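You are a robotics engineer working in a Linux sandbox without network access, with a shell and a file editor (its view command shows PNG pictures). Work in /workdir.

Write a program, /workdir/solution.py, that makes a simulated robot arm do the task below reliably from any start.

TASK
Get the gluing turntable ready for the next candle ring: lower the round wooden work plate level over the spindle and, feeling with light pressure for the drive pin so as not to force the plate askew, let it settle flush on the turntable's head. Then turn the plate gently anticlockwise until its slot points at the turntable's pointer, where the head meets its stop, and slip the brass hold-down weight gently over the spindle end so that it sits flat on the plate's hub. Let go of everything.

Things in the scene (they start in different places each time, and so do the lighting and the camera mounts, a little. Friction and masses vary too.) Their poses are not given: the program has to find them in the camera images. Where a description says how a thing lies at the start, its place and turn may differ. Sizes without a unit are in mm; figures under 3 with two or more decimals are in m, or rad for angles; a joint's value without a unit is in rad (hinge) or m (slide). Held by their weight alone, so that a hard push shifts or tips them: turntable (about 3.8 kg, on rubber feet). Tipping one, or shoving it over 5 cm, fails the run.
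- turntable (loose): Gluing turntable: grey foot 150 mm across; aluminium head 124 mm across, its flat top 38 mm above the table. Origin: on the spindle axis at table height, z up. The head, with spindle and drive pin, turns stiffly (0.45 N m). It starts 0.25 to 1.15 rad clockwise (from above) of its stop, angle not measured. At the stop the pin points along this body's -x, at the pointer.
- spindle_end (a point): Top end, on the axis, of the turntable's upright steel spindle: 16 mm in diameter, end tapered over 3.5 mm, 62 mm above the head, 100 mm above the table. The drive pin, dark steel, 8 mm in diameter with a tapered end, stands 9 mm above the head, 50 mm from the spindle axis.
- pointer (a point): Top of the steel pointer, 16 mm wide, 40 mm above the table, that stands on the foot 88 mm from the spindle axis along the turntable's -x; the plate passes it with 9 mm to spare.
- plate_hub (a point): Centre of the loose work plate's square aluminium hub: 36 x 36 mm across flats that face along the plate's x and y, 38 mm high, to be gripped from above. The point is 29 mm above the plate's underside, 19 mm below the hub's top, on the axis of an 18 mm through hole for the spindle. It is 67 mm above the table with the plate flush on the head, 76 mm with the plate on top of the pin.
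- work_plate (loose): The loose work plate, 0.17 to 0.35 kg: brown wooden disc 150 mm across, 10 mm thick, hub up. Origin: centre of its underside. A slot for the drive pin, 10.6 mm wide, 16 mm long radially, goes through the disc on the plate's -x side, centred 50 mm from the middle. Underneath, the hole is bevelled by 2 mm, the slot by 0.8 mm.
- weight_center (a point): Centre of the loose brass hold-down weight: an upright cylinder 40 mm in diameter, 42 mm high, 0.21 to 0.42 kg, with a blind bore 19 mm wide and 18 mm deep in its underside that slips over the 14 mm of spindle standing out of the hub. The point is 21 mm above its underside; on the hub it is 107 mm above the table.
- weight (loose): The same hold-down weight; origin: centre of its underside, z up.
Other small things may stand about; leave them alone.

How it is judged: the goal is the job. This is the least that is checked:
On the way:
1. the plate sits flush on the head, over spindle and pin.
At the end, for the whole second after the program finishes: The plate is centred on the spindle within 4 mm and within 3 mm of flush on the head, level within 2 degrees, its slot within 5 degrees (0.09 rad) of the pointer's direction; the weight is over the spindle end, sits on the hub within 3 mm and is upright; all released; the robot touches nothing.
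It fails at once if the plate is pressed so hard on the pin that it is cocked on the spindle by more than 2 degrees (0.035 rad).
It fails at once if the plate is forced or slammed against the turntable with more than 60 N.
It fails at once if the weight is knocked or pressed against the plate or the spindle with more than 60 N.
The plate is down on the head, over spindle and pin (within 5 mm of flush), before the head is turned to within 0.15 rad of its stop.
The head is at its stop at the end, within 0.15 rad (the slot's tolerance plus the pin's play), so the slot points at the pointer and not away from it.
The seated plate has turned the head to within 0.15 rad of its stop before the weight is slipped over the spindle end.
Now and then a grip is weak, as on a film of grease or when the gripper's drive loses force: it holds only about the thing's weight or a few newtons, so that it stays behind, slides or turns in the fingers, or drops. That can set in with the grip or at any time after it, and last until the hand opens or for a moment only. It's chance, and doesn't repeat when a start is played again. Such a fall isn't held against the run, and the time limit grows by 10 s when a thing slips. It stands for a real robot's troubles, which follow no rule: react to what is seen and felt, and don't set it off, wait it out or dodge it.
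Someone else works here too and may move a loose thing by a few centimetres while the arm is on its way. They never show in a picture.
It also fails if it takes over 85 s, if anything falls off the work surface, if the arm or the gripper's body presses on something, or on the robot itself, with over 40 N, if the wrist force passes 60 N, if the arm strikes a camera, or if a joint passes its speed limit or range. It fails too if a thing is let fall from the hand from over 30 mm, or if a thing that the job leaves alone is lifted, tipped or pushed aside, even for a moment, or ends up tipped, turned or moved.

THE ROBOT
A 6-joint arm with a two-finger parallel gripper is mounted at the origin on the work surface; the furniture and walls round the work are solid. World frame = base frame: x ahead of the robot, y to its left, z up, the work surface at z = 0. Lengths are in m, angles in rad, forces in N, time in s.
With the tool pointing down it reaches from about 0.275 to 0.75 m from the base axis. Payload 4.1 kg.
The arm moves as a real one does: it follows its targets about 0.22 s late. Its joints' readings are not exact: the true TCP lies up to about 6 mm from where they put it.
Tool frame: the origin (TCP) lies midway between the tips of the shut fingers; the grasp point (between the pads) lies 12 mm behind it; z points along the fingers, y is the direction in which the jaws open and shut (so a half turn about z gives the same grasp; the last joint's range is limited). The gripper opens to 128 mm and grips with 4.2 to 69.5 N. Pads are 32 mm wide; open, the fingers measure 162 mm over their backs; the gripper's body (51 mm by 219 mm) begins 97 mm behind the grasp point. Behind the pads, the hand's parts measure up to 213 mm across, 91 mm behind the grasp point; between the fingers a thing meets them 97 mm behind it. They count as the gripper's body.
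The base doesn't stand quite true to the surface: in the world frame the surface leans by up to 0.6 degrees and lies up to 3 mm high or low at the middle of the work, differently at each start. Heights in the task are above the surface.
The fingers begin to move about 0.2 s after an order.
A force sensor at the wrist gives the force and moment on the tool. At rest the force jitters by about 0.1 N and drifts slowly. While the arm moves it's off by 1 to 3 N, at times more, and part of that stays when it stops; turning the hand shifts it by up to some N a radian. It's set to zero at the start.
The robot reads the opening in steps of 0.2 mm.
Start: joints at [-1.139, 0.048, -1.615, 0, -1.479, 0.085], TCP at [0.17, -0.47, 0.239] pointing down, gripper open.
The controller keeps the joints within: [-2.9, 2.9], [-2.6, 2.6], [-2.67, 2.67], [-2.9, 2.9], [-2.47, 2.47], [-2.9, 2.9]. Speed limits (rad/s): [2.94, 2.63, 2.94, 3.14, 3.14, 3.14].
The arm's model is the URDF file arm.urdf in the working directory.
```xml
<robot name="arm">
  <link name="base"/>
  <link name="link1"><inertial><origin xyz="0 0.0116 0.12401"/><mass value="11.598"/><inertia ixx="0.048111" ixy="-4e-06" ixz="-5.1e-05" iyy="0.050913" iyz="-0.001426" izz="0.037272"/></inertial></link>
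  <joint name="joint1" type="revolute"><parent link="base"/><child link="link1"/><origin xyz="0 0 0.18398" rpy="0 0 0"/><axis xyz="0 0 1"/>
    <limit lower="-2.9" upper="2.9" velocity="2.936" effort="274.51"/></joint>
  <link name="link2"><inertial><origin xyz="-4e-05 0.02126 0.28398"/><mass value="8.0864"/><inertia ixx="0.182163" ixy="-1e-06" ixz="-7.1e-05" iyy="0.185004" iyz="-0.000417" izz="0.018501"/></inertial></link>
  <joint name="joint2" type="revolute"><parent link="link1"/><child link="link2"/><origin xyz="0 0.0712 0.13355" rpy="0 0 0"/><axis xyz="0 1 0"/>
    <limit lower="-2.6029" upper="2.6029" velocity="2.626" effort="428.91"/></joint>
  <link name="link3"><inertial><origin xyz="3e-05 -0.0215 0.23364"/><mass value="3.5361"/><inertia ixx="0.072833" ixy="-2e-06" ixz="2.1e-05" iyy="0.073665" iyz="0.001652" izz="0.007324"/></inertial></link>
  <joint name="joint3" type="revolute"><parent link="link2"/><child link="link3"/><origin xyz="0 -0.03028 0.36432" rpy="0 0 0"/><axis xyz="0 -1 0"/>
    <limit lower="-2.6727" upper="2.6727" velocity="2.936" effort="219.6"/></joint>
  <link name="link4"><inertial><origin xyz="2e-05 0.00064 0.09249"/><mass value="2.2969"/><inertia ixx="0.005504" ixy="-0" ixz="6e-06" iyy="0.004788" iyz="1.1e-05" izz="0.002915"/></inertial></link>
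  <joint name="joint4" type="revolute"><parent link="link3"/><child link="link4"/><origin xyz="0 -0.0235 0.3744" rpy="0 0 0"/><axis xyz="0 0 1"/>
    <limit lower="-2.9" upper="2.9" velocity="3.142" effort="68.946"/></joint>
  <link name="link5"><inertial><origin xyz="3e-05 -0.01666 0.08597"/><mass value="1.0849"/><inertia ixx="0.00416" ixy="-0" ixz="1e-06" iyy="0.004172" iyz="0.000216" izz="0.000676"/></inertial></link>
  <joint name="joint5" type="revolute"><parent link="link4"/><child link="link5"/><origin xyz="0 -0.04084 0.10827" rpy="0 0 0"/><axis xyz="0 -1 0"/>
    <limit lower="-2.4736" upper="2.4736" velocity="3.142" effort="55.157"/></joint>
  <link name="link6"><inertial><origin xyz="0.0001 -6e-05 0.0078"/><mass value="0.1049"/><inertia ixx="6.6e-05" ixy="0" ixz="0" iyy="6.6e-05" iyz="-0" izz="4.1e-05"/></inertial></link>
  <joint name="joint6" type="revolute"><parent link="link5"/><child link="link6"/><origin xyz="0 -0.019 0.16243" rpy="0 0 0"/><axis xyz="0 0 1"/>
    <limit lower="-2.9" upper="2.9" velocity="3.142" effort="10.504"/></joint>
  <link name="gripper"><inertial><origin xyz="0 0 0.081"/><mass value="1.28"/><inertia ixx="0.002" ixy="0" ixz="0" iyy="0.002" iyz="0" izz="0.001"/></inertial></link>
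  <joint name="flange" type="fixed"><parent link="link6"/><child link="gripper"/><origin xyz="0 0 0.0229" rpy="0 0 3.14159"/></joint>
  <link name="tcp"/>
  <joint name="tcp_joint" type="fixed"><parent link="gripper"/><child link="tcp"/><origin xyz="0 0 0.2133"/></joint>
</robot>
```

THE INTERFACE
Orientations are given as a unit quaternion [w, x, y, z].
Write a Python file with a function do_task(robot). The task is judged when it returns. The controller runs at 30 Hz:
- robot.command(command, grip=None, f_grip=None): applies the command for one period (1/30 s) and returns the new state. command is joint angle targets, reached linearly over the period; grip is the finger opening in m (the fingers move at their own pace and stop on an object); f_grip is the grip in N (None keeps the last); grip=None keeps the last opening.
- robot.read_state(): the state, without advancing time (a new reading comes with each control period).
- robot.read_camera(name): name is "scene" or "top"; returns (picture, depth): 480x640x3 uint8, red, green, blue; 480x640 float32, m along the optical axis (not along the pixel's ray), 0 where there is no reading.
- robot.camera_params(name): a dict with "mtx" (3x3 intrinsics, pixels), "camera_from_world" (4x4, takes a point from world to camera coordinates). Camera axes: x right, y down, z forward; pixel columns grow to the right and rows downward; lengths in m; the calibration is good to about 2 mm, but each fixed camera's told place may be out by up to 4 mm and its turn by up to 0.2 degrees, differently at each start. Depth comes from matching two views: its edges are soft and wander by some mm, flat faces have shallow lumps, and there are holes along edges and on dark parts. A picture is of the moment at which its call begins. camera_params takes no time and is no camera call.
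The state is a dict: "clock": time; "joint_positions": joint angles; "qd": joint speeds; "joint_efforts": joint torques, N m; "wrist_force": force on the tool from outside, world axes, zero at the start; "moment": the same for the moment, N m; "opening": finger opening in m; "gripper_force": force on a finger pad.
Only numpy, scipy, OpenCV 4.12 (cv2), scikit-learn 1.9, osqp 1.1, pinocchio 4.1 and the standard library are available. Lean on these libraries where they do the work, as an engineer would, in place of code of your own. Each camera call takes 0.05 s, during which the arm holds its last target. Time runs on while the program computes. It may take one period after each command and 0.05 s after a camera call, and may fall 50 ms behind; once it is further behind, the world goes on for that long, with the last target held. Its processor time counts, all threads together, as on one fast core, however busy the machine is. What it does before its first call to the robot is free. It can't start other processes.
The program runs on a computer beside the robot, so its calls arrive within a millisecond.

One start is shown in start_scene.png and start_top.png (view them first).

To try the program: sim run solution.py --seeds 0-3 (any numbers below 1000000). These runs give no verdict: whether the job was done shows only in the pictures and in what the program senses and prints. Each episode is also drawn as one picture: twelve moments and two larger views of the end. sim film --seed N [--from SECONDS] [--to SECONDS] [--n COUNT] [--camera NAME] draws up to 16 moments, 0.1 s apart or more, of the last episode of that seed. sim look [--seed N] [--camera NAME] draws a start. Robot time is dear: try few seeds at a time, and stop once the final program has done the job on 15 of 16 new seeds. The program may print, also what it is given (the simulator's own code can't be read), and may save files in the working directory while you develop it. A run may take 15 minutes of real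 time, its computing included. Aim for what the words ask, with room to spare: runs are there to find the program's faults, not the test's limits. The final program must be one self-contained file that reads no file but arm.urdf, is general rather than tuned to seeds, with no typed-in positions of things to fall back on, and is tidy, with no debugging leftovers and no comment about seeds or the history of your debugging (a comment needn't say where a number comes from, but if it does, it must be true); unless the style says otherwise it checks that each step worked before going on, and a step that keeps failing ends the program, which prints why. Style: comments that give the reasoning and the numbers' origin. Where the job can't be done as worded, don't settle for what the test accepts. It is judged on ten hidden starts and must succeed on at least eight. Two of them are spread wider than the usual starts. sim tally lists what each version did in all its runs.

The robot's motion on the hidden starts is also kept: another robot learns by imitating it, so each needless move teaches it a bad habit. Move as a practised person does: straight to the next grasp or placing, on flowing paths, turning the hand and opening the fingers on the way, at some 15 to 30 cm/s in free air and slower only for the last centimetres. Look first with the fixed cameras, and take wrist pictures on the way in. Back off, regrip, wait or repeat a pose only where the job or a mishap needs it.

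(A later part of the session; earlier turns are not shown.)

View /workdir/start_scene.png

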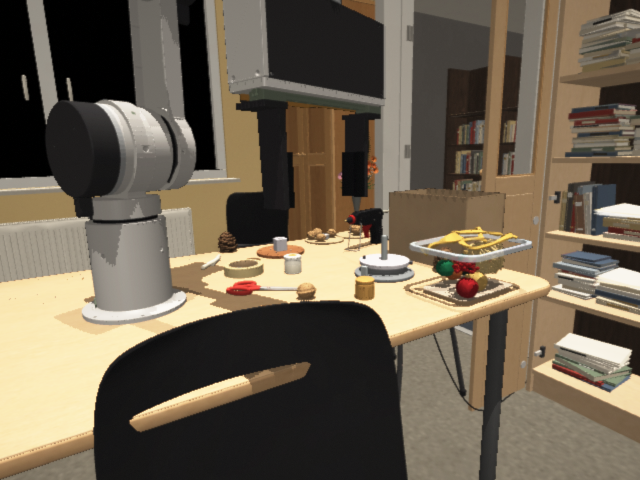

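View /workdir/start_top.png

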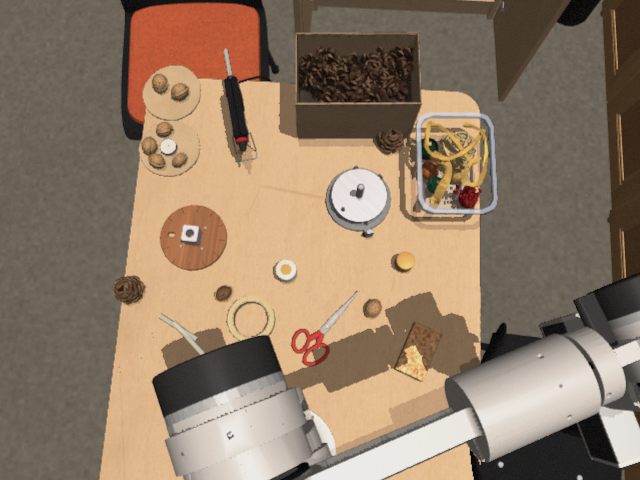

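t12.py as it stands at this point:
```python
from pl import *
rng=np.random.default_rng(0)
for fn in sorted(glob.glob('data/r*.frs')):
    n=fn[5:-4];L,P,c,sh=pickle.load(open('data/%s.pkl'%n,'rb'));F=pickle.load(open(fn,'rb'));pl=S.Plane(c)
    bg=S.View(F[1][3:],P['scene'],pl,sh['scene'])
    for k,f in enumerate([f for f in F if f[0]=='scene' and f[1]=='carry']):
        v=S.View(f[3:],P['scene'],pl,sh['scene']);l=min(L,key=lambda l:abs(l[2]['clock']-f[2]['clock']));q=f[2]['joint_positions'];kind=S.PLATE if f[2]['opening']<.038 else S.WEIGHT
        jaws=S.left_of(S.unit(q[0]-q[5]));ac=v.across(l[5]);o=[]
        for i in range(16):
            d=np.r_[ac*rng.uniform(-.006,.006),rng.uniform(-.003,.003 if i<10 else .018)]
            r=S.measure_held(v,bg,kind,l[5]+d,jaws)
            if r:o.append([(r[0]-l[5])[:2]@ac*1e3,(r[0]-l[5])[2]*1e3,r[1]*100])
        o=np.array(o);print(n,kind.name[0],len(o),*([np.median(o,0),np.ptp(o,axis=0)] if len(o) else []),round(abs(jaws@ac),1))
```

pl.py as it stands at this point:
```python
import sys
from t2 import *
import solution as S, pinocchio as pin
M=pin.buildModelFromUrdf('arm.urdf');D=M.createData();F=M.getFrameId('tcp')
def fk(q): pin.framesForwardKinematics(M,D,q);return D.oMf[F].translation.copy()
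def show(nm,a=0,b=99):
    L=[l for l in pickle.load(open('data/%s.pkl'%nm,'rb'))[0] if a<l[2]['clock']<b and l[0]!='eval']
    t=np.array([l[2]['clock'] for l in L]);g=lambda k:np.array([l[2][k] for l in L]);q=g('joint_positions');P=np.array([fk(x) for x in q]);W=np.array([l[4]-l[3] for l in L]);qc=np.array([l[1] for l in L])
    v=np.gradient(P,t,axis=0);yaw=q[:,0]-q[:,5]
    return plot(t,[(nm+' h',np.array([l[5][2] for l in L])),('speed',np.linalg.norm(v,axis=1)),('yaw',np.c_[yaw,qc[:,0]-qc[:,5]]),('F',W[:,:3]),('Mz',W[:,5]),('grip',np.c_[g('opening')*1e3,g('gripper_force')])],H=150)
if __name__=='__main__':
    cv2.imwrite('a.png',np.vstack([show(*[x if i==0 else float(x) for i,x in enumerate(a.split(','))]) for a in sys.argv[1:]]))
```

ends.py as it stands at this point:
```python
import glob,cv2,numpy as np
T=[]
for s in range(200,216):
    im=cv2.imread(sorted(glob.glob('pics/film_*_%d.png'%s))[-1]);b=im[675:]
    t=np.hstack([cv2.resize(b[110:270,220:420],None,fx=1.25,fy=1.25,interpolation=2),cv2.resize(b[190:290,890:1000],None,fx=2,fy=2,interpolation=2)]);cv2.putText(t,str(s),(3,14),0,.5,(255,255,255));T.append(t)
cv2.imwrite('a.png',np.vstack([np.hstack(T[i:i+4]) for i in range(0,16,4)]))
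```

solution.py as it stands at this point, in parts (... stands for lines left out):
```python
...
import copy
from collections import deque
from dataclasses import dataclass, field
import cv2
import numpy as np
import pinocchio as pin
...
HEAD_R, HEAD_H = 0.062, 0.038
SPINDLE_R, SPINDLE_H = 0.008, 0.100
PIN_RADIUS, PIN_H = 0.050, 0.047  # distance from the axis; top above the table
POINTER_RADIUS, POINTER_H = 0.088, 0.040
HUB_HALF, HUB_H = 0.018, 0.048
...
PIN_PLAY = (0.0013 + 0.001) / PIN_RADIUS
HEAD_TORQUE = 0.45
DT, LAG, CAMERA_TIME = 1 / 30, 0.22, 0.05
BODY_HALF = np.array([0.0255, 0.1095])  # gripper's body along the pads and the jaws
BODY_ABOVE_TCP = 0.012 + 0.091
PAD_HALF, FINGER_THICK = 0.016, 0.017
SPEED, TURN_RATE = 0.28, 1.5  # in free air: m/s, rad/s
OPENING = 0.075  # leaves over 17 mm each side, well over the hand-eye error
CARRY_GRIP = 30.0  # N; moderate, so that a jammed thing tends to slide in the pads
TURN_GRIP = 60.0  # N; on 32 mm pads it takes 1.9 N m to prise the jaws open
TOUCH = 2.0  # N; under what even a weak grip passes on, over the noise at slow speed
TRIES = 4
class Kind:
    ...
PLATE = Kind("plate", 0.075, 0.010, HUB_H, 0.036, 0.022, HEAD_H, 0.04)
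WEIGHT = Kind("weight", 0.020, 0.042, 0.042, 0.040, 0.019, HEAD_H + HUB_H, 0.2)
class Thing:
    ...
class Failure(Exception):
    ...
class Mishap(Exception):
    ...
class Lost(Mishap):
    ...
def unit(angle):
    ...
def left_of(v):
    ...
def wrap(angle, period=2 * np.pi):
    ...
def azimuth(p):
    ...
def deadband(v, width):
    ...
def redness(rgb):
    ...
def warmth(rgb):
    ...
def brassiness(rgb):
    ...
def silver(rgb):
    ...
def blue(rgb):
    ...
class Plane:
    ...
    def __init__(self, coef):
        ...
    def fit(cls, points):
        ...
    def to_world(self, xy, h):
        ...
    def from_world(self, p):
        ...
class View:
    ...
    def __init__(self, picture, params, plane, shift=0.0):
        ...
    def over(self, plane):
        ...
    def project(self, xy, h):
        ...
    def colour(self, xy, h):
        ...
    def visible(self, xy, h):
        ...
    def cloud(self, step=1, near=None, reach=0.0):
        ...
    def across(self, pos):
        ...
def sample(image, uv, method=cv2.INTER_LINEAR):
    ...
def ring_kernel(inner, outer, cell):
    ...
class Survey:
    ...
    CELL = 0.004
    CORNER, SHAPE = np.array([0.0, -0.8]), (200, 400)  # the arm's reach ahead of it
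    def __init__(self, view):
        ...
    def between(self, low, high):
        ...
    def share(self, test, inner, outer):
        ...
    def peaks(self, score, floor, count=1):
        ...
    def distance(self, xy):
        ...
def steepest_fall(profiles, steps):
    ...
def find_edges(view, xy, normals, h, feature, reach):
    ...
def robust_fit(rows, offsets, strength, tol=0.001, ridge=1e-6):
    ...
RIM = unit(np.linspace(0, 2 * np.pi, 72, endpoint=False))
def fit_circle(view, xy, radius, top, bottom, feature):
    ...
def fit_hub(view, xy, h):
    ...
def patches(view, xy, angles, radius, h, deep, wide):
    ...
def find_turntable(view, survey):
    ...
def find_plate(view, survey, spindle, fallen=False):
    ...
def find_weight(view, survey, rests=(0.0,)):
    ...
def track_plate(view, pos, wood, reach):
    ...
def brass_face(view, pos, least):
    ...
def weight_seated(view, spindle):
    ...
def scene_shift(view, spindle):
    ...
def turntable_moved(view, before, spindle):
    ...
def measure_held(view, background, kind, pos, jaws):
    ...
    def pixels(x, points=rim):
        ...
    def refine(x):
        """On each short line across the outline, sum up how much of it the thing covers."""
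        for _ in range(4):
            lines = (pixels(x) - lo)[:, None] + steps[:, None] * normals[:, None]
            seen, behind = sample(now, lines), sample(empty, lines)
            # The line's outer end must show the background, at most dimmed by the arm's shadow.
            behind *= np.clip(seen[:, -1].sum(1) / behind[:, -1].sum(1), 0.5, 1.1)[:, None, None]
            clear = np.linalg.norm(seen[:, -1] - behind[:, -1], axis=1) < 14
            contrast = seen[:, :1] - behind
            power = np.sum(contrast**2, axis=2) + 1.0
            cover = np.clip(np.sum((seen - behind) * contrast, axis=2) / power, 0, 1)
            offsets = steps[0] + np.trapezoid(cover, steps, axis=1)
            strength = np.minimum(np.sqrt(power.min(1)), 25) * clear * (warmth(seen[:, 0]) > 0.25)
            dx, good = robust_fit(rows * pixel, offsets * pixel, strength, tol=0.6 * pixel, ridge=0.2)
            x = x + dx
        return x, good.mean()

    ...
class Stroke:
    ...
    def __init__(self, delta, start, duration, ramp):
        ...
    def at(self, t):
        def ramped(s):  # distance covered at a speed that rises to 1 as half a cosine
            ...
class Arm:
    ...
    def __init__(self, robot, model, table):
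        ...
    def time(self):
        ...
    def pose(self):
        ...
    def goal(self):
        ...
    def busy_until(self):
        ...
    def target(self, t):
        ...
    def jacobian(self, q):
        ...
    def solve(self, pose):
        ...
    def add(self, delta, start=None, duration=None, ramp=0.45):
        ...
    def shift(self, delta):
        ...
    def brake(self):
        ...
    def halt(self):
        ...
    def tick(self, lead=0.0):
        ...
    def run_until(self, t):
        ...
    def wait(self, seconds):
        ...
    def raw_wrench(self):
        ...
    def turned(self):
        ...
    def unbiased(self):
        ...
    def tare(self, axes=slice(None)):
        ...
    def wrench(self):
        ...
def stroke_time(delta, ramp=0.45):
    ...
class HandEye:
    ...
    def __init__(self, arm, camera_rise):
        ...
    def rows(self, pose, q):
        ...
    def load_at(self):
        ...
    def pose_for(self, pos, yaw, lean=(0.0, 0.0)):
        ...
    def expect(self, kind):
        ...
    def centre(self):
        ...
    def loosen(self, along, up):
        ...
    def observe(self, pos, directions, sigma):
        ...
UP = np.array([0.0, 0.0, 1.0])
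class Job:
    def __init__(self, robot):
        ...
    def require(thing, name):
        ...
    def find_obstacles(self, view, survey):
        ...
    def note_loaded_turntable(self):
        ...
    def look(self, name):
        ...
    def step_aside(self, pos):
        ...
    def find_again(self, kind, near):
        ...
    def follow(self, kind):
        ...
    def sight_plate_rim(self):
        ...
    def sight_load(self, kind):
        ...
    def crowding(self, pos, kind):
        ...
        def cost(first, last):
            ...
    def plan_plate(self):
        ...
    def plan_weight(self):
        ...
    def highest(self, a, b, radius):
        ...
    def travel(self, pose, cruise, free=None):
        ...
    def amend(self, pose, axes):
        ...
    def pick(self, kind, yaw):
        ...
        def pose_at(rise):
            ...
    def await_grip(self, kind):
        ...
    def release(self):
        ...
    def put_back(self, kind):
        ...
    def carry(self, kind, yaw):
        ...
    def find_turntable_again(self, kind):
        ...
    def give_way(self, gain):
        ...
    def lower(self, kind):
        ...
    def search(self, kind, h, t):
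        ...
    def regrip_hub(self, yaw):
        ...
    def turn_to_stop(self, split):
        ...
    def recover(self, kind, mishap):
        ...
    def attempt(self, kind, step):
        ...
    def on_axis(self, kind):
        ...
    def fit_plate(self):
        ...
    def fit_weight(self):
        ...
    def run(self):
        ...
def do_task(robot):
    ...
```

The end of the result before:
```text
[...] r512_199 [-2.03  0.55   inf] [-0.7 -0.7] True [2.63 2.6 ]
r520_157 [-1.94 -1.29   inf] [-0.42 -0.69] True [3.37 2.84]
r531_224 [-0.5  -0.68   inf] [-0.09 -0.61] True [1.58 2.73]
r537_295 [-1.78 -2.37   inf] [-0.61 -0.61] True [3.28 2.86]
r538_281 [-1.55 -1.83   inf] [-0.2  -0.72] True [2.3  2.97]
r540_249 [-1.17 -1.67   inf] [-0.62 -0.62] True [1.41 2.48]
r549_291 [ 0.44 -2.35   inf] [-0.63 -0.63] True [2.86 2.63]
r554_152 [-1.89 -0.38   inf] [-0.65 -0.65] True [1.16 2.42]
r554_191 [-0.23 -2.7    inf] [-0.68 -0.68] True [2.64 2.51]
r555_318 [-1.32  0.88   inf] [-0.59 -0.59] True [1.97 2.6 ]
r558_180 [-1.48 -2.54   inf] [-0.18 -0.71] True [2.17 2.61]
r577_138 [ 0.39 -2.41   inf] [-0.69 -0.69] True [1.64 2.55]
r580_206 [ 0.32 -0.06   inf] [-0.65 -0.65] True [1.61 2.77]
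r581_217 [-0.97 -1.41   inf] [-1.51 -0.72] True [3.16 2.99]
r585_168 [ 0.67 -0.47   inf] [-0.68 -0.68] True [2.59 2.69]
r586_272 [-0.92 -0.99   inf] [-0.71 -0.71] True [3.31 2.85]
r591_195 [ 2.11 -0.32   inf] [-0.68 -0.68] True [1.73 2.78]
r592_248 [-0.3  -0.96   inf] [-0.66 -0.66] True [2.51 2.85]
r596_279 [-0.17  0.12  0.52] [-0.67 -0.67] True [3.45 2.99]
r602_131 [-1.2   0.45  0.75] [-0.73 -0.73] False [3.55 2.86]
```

```bash
cd /workdir; cat > e10.py <<'E'
exec(open('ed.py').read())
between("            contrast = seen[:, :1]","            dx, good = robust_fit(rows * pixel",'''            contrast = np.linalg.norm(seen[:, :1] - behind, axis=2)
            noise = 2.0  # grey levels
            cover = (np.linalg.norm(seen - behind, axis=2) - noise) / np.maximum(contrast - noise, 1.0)
            offsets = steps[0] + np.trapezoid(np.clip(cover, 0, 1), steps, axis=1)
            strength = np.minimum(contrast.min(1), 25) * clear * (warmth(seen[:, 0]) > 0.25)
''')
open('solution.py','w').write(s)
E
python e10.py; python t12.py | awk '{printf "%s%s", $0, (NR%2?"   |   ":"\n")}'
```

```text
r491_126 p 16 [ 0.26 -1.1   1.11] [0.1  0.03 0.06] 1.0   |   r491_126 w 16 [ 1.52 -0.82  0.32] [0.05 0.01 0.18] 0.0
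r500_173 p 16 [-0.02 -1.06 -0.81] [0.07 0.06 0.07] 0.9   |   r500_173 w 16 [ 1.06 -0.12  0.93] [0.04 0.03 0.27] 0.0
r507_245 p 16 [ 0.06 -1.59  0.68] [0.66 2.16 3.56] 1.0   |   r507_245 p 16 [ 0.16 -0.62 -0.74] [0.6  1.81 2.96] 1.0
r507_245 w 16 [1.01 0.81 0.13] [0.05 0.02 0.27] 0.0   |   r512_199 p 16 [ 0.47 -2.4  -1.29] [0.11 0.03 0.05] 0.9
r512_199 w 16 [1.22 0.14 1.36] [0.08 0.04 0.33] 0.0   |   r520_157 p 16 [ 0.18 -2.86  0.63] [0.05 0.04 0.07] 0.6
r520_157 p 16 [ 1.07  1.32 -2.12] [0.09 0.05 0.16] 0.6   |   r520_157 w 16 [ 1.19 -1.71 -1.09] [0.05 0.02 0.1 ] 0.0
r531_224 p 16 [-1.93 -1.59 -0.79] [0.05 0.04 0.06] 1.0   |   r531_224 w 16 [-1.69 -1.    6.14] [0.09 0.04 0.24] 0.0
r537_295 p 16 [ 1.56 -0.22 -0.23] [0.05 0.07 0.07] 0.2   |   r537_295 w 16 [5.   1.16 2.14] [0.04 0.02 0.28] 0.0
r538_281 p 16 [ 0.57  0.52 -0.15] [0.06 0.03 0.02] 0.4   |   r538_281 w 16 [ 1.34 -1.94  2.56] [0.02 0.01 0.09] 0.0
r540_249 p 16 [ 0.69 -1.54 -0.92] [0.02 0.06 0.1 ] 0.9   |   r540_249 w 16 [ 3.02 -2.03  7.92] [0.3  0.36 0.99] 0.0
r549_291 p 16 [-0.55 -0.94  1.98] [0.05 0.01 0.06] 1.0   |   r549_291 w 16 [-0.4   1.04 -2.73] [0.03 0.01 0.19] 0.0
r554_152 p 16 [ 0.42 -0.85 -0.85] [0.08 0.12 0.11] 0.3   |   r554_152 w 16 [ 1.84 -0.23  1.26] [0.05 0.01 0.21] 0.0
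r554_191 p 16 [ 0.07 -0.5   1.27] [0.02 0.04 0.04] 0.9   |   r554_191 w 16 [ 1.97 -1.26  0.16] [0.03 0.01 0.07] 0.0
r555_318 p 16 [-1.2  -1.67 -0.25] [0.04 0.04 0.07] 1.0   |   r555_318 w 16 [1.71 1.11 0.66] [0.33 0.03 0.88] 0.0
r558_180 p 16 [ 0.07 -0.56  0.24] [0.1  0.02 0.05] 0.3   |   r558_180 p 16 [-0.87 -0.83  0.69] [0.04 0.09 0.1 ] 1.0
r558_180 w 16 [ 0.81 -1.42  7.13] [0.06 0.02 0.29] 0.0   |   r558_180 w 16 [ 0.34 -1.54  4.44] [0.08 0.02 0.48] 0.0
r577_138 p 16 [-0.58 -0.26  0.93] [0.04 0.03 0.05] 0.1   |   r577_138 w 16 [-0.76  0.95 -1.78] [0.04 0.02 0.2 ] 0.0
r580_206 p 16 [ 0.2   0.19 -0.54] [0.04 0.02 0.03] 0.6   |   r580_206 w 16 [-0.01  1.32 -1.47] [0.07 0.06 0.55] 0.0
r581_217 p 16 [-1.88  0.18 -0.27] [0.05 0.03 0.05] 0.6   |   r581_217 w 16 [ 1.58  0.37 -2.95] [0.04 0.02 0.12] 0.0
r585_168 w 9 [ -3.63 -29.06 -30.24] [3.89 2.99 6.19] 0.2   |   r585_168 p 16 [-0.6  -0.84 -0.66] [0.03 0.02 0.06] 0.2
r585_168 w 16 [-0.52  0.61  0.33] [0.02 0.01 0.07] 0.0   |   r586_272 p 16 [-0.05  0.09 -0.95] [0.1  0.06 0.05] 0.3
r586_272 w 16 [ 2.27 -0.28  0.88] [0.03 0.01 0.08] 0.0   |   r591_195 p 16 [ 1.37 -1.14 -0.81] [0.04 0.07 0.09] 0.4
r591_195 w 16 [2.72 0.57 4.15] [0.04 0.02 0.13] 0.0   |   r592_248 p 16 [ 0.42 -1.01 -0.17] [0.07 0.03 0.07] 0.3
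r592_248 w 16 [ 1.41 -0.    0.74] [0.06 0.01 0.18] 0.0   |   r596_279 p 16 [-1.01 -0.66  0.42] [0.04 0.05 0.12] 0.7
r596_279 w 16 [ 0.13 -1.41  0.05] [0.01 0.01 0.09] 0.0   |   r602_131 p 16 [-0.41  1.15 -1.26] [0.05 0.1  0.16] 0.9
r602_131 w 16 [ 3.16  2.83 -0.21] [0.07 0.01 0.28] 0.0   |
```

```bash
cd /workdir; cat > t17.py <<'E'
from pl import *
for fn in sorted(glob.glob('data/r*.frs'))[::2]:
    n=fn[5:-4];L,P,c,sh=pickle.load(open('data/%s.pkl'%n,'rb'));F=pickle.load(open(fn,'rb'))
    f=[f for f in F if f[0]=='scene' and f[1]=='carry' and .035<f[2]['opening']<.038][0];l=min(L,key=lambda l:abs(l[2]['clock']-f[2]['clock']));q=f[2]['joint_positions'];u=S.unit(q[0]-q[5]);o=[]
    W=S.Plane(c).to_world(l[5][:2],l[5][2])
    for a in(-.2,-.08,.08,.2):
        pl=S.Plane(c+np.r_[a*u,-a*u@l[5][:2]]);r=S.measure_held(S.View(f[3:],P['scene'],pl,sh['scene']),S.View(F[1][3:],P['scene'],pl,sh['scene']),S.PLATE,pl.from_world(W),S.left_of(u));o.append(r and round(float(r[1]),2))
    print(n,o)
E
python t17.py; sim run dev.py --seeds 7,208,209,212 | grep -v -e drawn -e ' obs ' -e '^    pick' -e '^    carry' -e printed
```

```text
r491_126 [-0.19, -0.07, 0.09, 0.22]
r507_245 [-0.21, -0.03, 0.07, 0.2]
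r520_157 [-0.2, -0.07, 0.08, 0.2]
r537_295 [-0.11, -0.08, 0.07, 0.19]
r540_249 [-0.21, -0.09, 0.07, 0.18]
r554_152 [-0.2, -0.09, 0.07, 0.2]
r555_318 [None, -0.08, 0.08, 0.2]
r577_138 [-0.2, -0.07, 0.09, 0.2]
r581_217 [-0.21, -0.08, 0.08, 0.19]
r586_272 [-0.21, -0.07, 0.07, 0.19]
r592_248 [-0.2, -0.08, 0.08, 0.2]
r602_131 [None, -0.09, 0.07, 0.19]
seed 7: ran (32.82 s, 0.18 s of it while the program computed)
  peaks (forces smoothed over 0.04 s; joint_speed as a share of its limit): {'wrist_N': 15.84, 'joint_speed': 0.64}
    data/r602_131 sweep 0.88
    plan [-1.2, 0.45, 0.75]
       held tilt -0.014
    lower 7.0-12.0 load-axis [-0.5  0.5 39. ] d [ -0.1  -0.1 -24.2]
    turn_to_stop 12.0-17.8 load-axis [-0.   0.7 38.2] d [  0.1  -0.1 -26.7]
       held tilt 0.013
    lower 25.8-28.3 load-axis [ 0.1 -0.2 84.9] d [ -2.   -0.  -19.7]
    DONE 29.3
    EVAL plate [-0.2  1.2] slot-pointer 0.010 weight [ 2.7 -1.6] top 127.4
seed 208: ran (27.01 s, 0.14 s of it while the program computed)
  peaks (forces smoothed over 0.04 s; joint_speed as a share of its limit): {'wrist_N': 15.6, 'joint_speed': 0.47}
    data/r500_173 sweep 0.31
    plan [-1.35, -1.85, inf]
       held tilt -0.010
    lower 7.0-12.2 load-axis [-0.   0.  38.4] d [ -0.   -0.  -23.2]
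    turn_to_stop 12.2-14.6 load-axis [-0.   0.4 38.2] d [  0.5  -0.  -23.7]
       held tilt -0.003
    lower 20.3-22.7 load-axis [ 0.1 -0.1 85.6] d [ -2.   -0.  -20.5]
    DONE 23.7
    EVAL plate [-0.1  0.9] slot-pointer 0.013 weight [ 0.6 -2.1] top 130.3
seed 209: ran (32.23 s, 0.13 s of it while the program computed)
  peaks (forces smoothed over 0.04 s; joint_speed as a share of its limit): {'wrist_N': 14.68, 'joint_speed': 0.47}
    data/r596_279 sweep 1.02
    plan [-0.17, 0.12, 0.52]
       held tilt 0.002
    lower 7.4-12.6 load-axis [ 0.1 -0.1 38. ] d [ -1.6  -0.  -23.4]
    turn_to_stop 12.6-18.9 load-axis [ 0.3  1.2 37.6] d [  0.    0.  -23.8]
       held tilt 0.002
    lower 25.5-27.7 load-axis [ 0.2  0.  86.3] d [ -0.9  -0.  -20.4]
    DONE 28.7
    EVAL plate [0.2 1. ] slot-pointer -0.000 weight [ 0.4 -0.6] top 124.0
seed 212: ran (28.4 s, 0.13 s of it while the program computed)
  peaks (forces smoothed over 0.04 s; joint_speed as a share of its limit): {'wrist_N': 14.25, 'joint_speed': 0.64}
    data/r507_245 sweep 1.00
    plan [-2.2, 0.82, inf]
       held tilt 0.025
    lower 8.2-13.2 load-axis [ 0.6  0.8 39.4] d [  3.9   0.  -24.5]
    turn_to_stop 13.2-16.6 load-axis [ 0.4  0.3 38.1] d [  2.5   0.1 -26.3]
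       held tilt -0.000
    lower 21.7-24.1 load-axis [ 0.1 -0.1 85.7] d [  1.3   0.  -20.3]
    DONE 25.1
    EVAL plate [0.1 1. ] slot-pointer 0.009 weight [ 0.1 -2. ] top 125.2
4 run
```

```bash
cd /workdir; awk 'length>112' solution.py; python - <<'E'
import ast,re
s=open('/workdir/solution.py').read();t=ast.parse(s)
names={n.name for n in ast.walk(t) if isinstance(n,(ast.FunctionDef,ast.ClassDef))}|set(re.findall(r'\b[A-Z_]{3,}\b',s))
print([n for n in names if len(re.findall(r'\b'+n+r'\b',s))<2])
E
grep -n -i -E 'seed|debug' solution.py; sim run solution.py --seeds 300-307 | grep -v -e drawn -e printed;  sim run solution.py --seeds 308-315 | grep -v -e drawn -e printed; sed -i 's/range(200,216)/range(300,316)/' ends.py; python ends.py
```

View /workdir/a.png

```text
['TCP', 'INTER_LINEAR', 'do_task', 'MORPH_CLOSE', 'LOCAL_WORLD_ALIGNED']
seed 300: ran (27.94 s, 0.07 s of it while the program computed)
  peaks (forces smoothed over 0.04 s; joint_speed as a share of its limit): {'wrist_N': 15.29, 'joint_speed': 0.56}; upsets: ['work_plate was moved 15 mm at 2.5 s']
    Done: the plate is flush and at its stop, and the weight is on the hub.
seed 301: ran (27.5 s, 0.1 s of it while the program computed)
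  peaks (forces smoothed over 0.04 s; joint_speed as a share of its limit): {'wrist_N': 10.1, 'joint_speed': 0.35}; upsets: ['work_plate was moved 23 mm at 2.7 s']
    Done: the plate is flush and at its stop, and the weight is on the hub.
seed 302: ran (25.96 s, 0.06 s of it while the program computed)
  peaks (forces smoothed over 0.04 s; joint_speed as a share of its limit): {'wrist_N': 12.46, 'joint_speed': 0.58}; upsets: ['work_plate was moved 35 mm at 2.5 s']
    Done: the plate is flush and at its stop, and the weight is on the hub.
seed 303: ran (25.56 s, 0.07 s of it while the program computed)
  peaks (forces smoothed over 0.04 s; joint_speed as a share of its limit): {'wrist_N': 15.06, 'joint_speed': 0.58}
    Done: the plate is flush and at its stop, and the weight is on the hub.
seed 304: ran (26.27 s, 0.05 s of it while the program computed)
  peaks (forces smoothed over 0.04 s; joint_speed as a share of its limit): {'wrist_N': 15.46, 'joint_speed': 0.67}
    Done: the plate is flush and at its stop, and the weight is on the hub.
seed 305: ran (26.95 s, 0.05 s of it while the program computed)
  peaks (forces smoothed over 0.04 s; joint_speed as a share of its limit): {'wrist_N': 12.24, 'joint_speed': 0.42}; upsets: ['work_plate was moved 32 mm at 2.4 s']
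    Done: the plate is flush and at its stop, and the weight is on the hub.
seed 306: ran (26.35 s, 0.08 s of it while the program computed)
  peaks (forces smoothed over 0.04 s; joint_speed as a share of its limit): {'wrist_N': 12.82, 'joint_speed': 0.61}; upsets: ['work_plate was moved 31 mm at 2.3 s']
    Done: the plate is flush and at its stop, and the weight is on the hub.
seed 307: ran (26.07 s, 0.08 s of it while the program computed)
  peaks (forces smoothed over 0.04 s; joint_speed as a share of its limit): {'wrist_N': 16.0, 'joint_speed': 0.28}
    Done: the plate is flush and at its stop, and the weight is on the hub.
8 run
seed 308: ran (26.3 s, 0.1 s of it while the program computed)
  peaks (forces smoothed over 0.04 s; joint_speed as a share of its limit): {'wrist_N': 14.16, 'joint_speed': 0.35}; upsets: ['work_plate was moved 21 mm at 2.5 s']
    Done: the plate is flush and at its stop, and the weight is on the hub.
seed 309: ran (25.42 s, 0.1 s of it while the program computed)
  peaks (forces smoothed over 0.04 s; joint_speed as a share of its limit): {'wrist_N': 14.18, 'joint_speed': 0.6}
    Done: the plate is flush and at its stop, and the weight is on the hub.
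seed 310: ran (26.84 s, 0.09 s of it while the program computed)
  peaks (forces smoothed over 0.04 s; joint_speed as a share of its limit): {'wrist_N': 15.24, 'joint_speed': 0.66}
    Done: the plate is flush and at its stop, and the weight is on the hub.
seed 311: ran (25.92 s, 0.11 s of it while the program computed)
  peaks (forces smoothed over 0.04 s; joint_speed as a share of its limit): {'wrist_N': 14.31, 'joint_speed': 0.44}
    Done: the plate is flush and at its stop, and the weight is on the hub.
seed 312: ran (27.12 s, 0.08 s of it while the program computed)
  peaks (forces smoothed over 0.04 s; joint_speed as a share of its limit): {'wrist_N': 10.8, 'joint_speed': 0.52}; upsets: ['work_plate was moved 31 mm at 2.8 s']
    Done: the plate is flush and at its stop, and the weight is on the hub.
seed 313: ran (28.54 s, 0.07 s of it while the program computed)
  peaks (forces smoothed over 0.04 s; joint_speed as a share of its limit): {'wrist_N': 14.65, 'joint_speed': 0.29}; upsets: ['work_plate was moved 16 mm at 2.6 s']
    5.7 s: the plate slipped out of the fingers; trying again
    Done: the plate is flush and at its stop, and the weight is on the hub.
seed 314: ran (26.77 s, 0.1 s of it while the program computed)
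  peaks (forces smoothed over 0.04 s; joint_speed as a share of its limit): {'wrist_N': 12.96, 'joint_speed': 0.53}; upsets: ['work_plate was moved 18 mm at 2.7 s']
    Done: the plate is flush and at its stop, and the weight is on the hub.
seed 315: ran (25.55 s, 0.1 s of it while the program computed)
  peaks (forces smoothed over 0.04 s; joint_speed as a share of its limit): {'wrist_N': 13.18, 'joint_speed': 0.47}
    Done: the plate is flush and at its stop, and the weight is on the hub.
8 run
```

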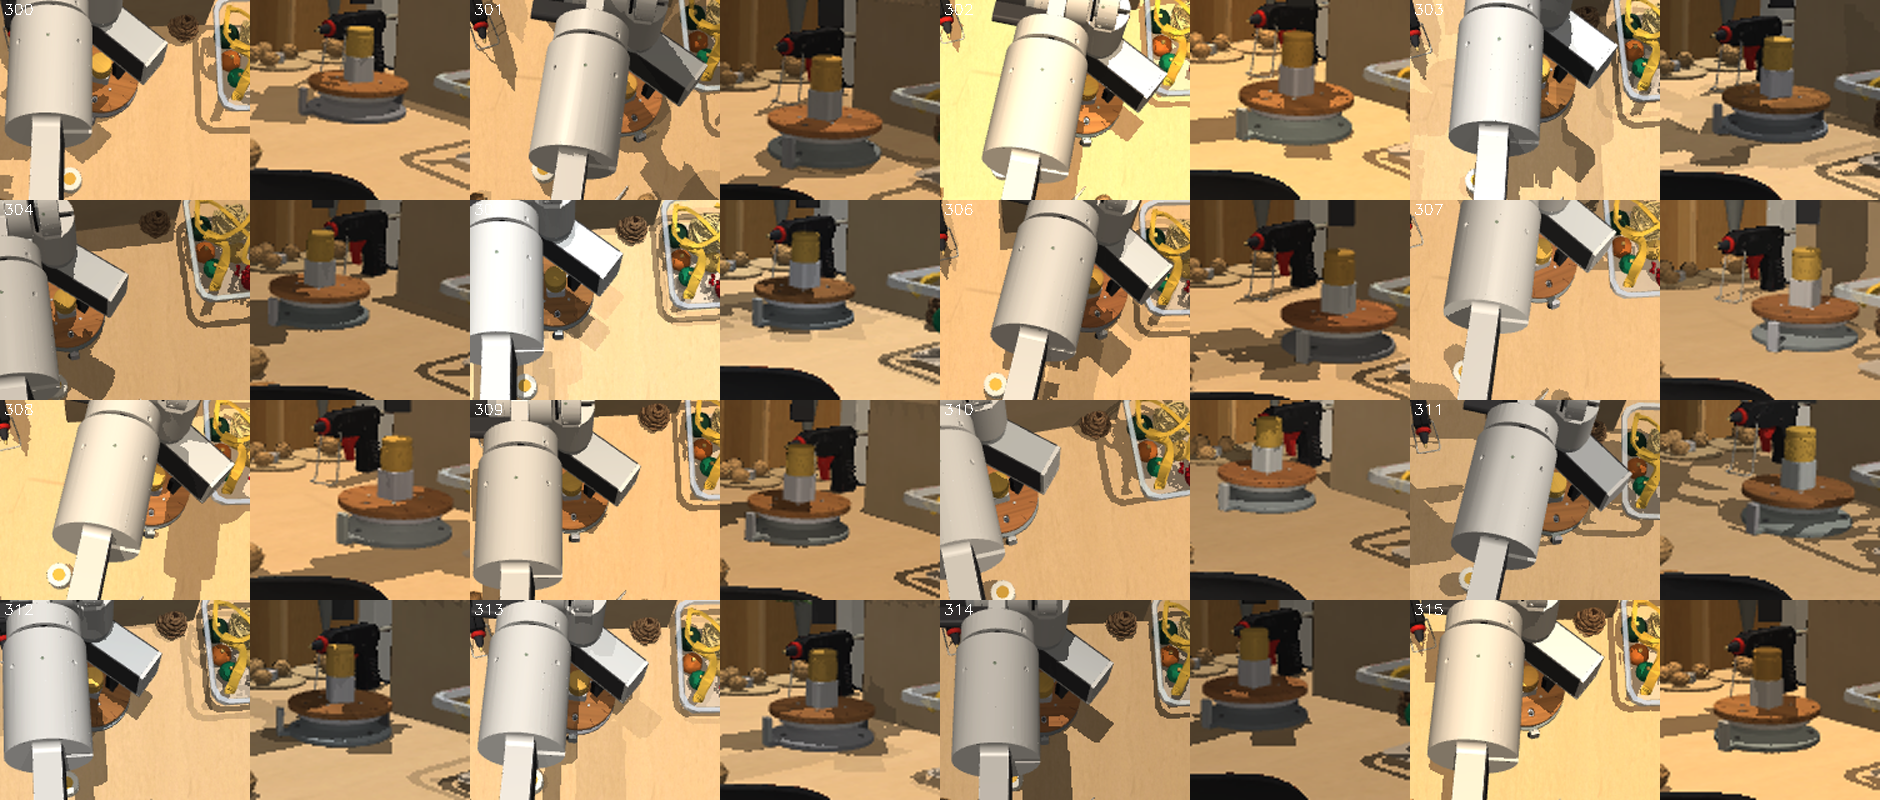

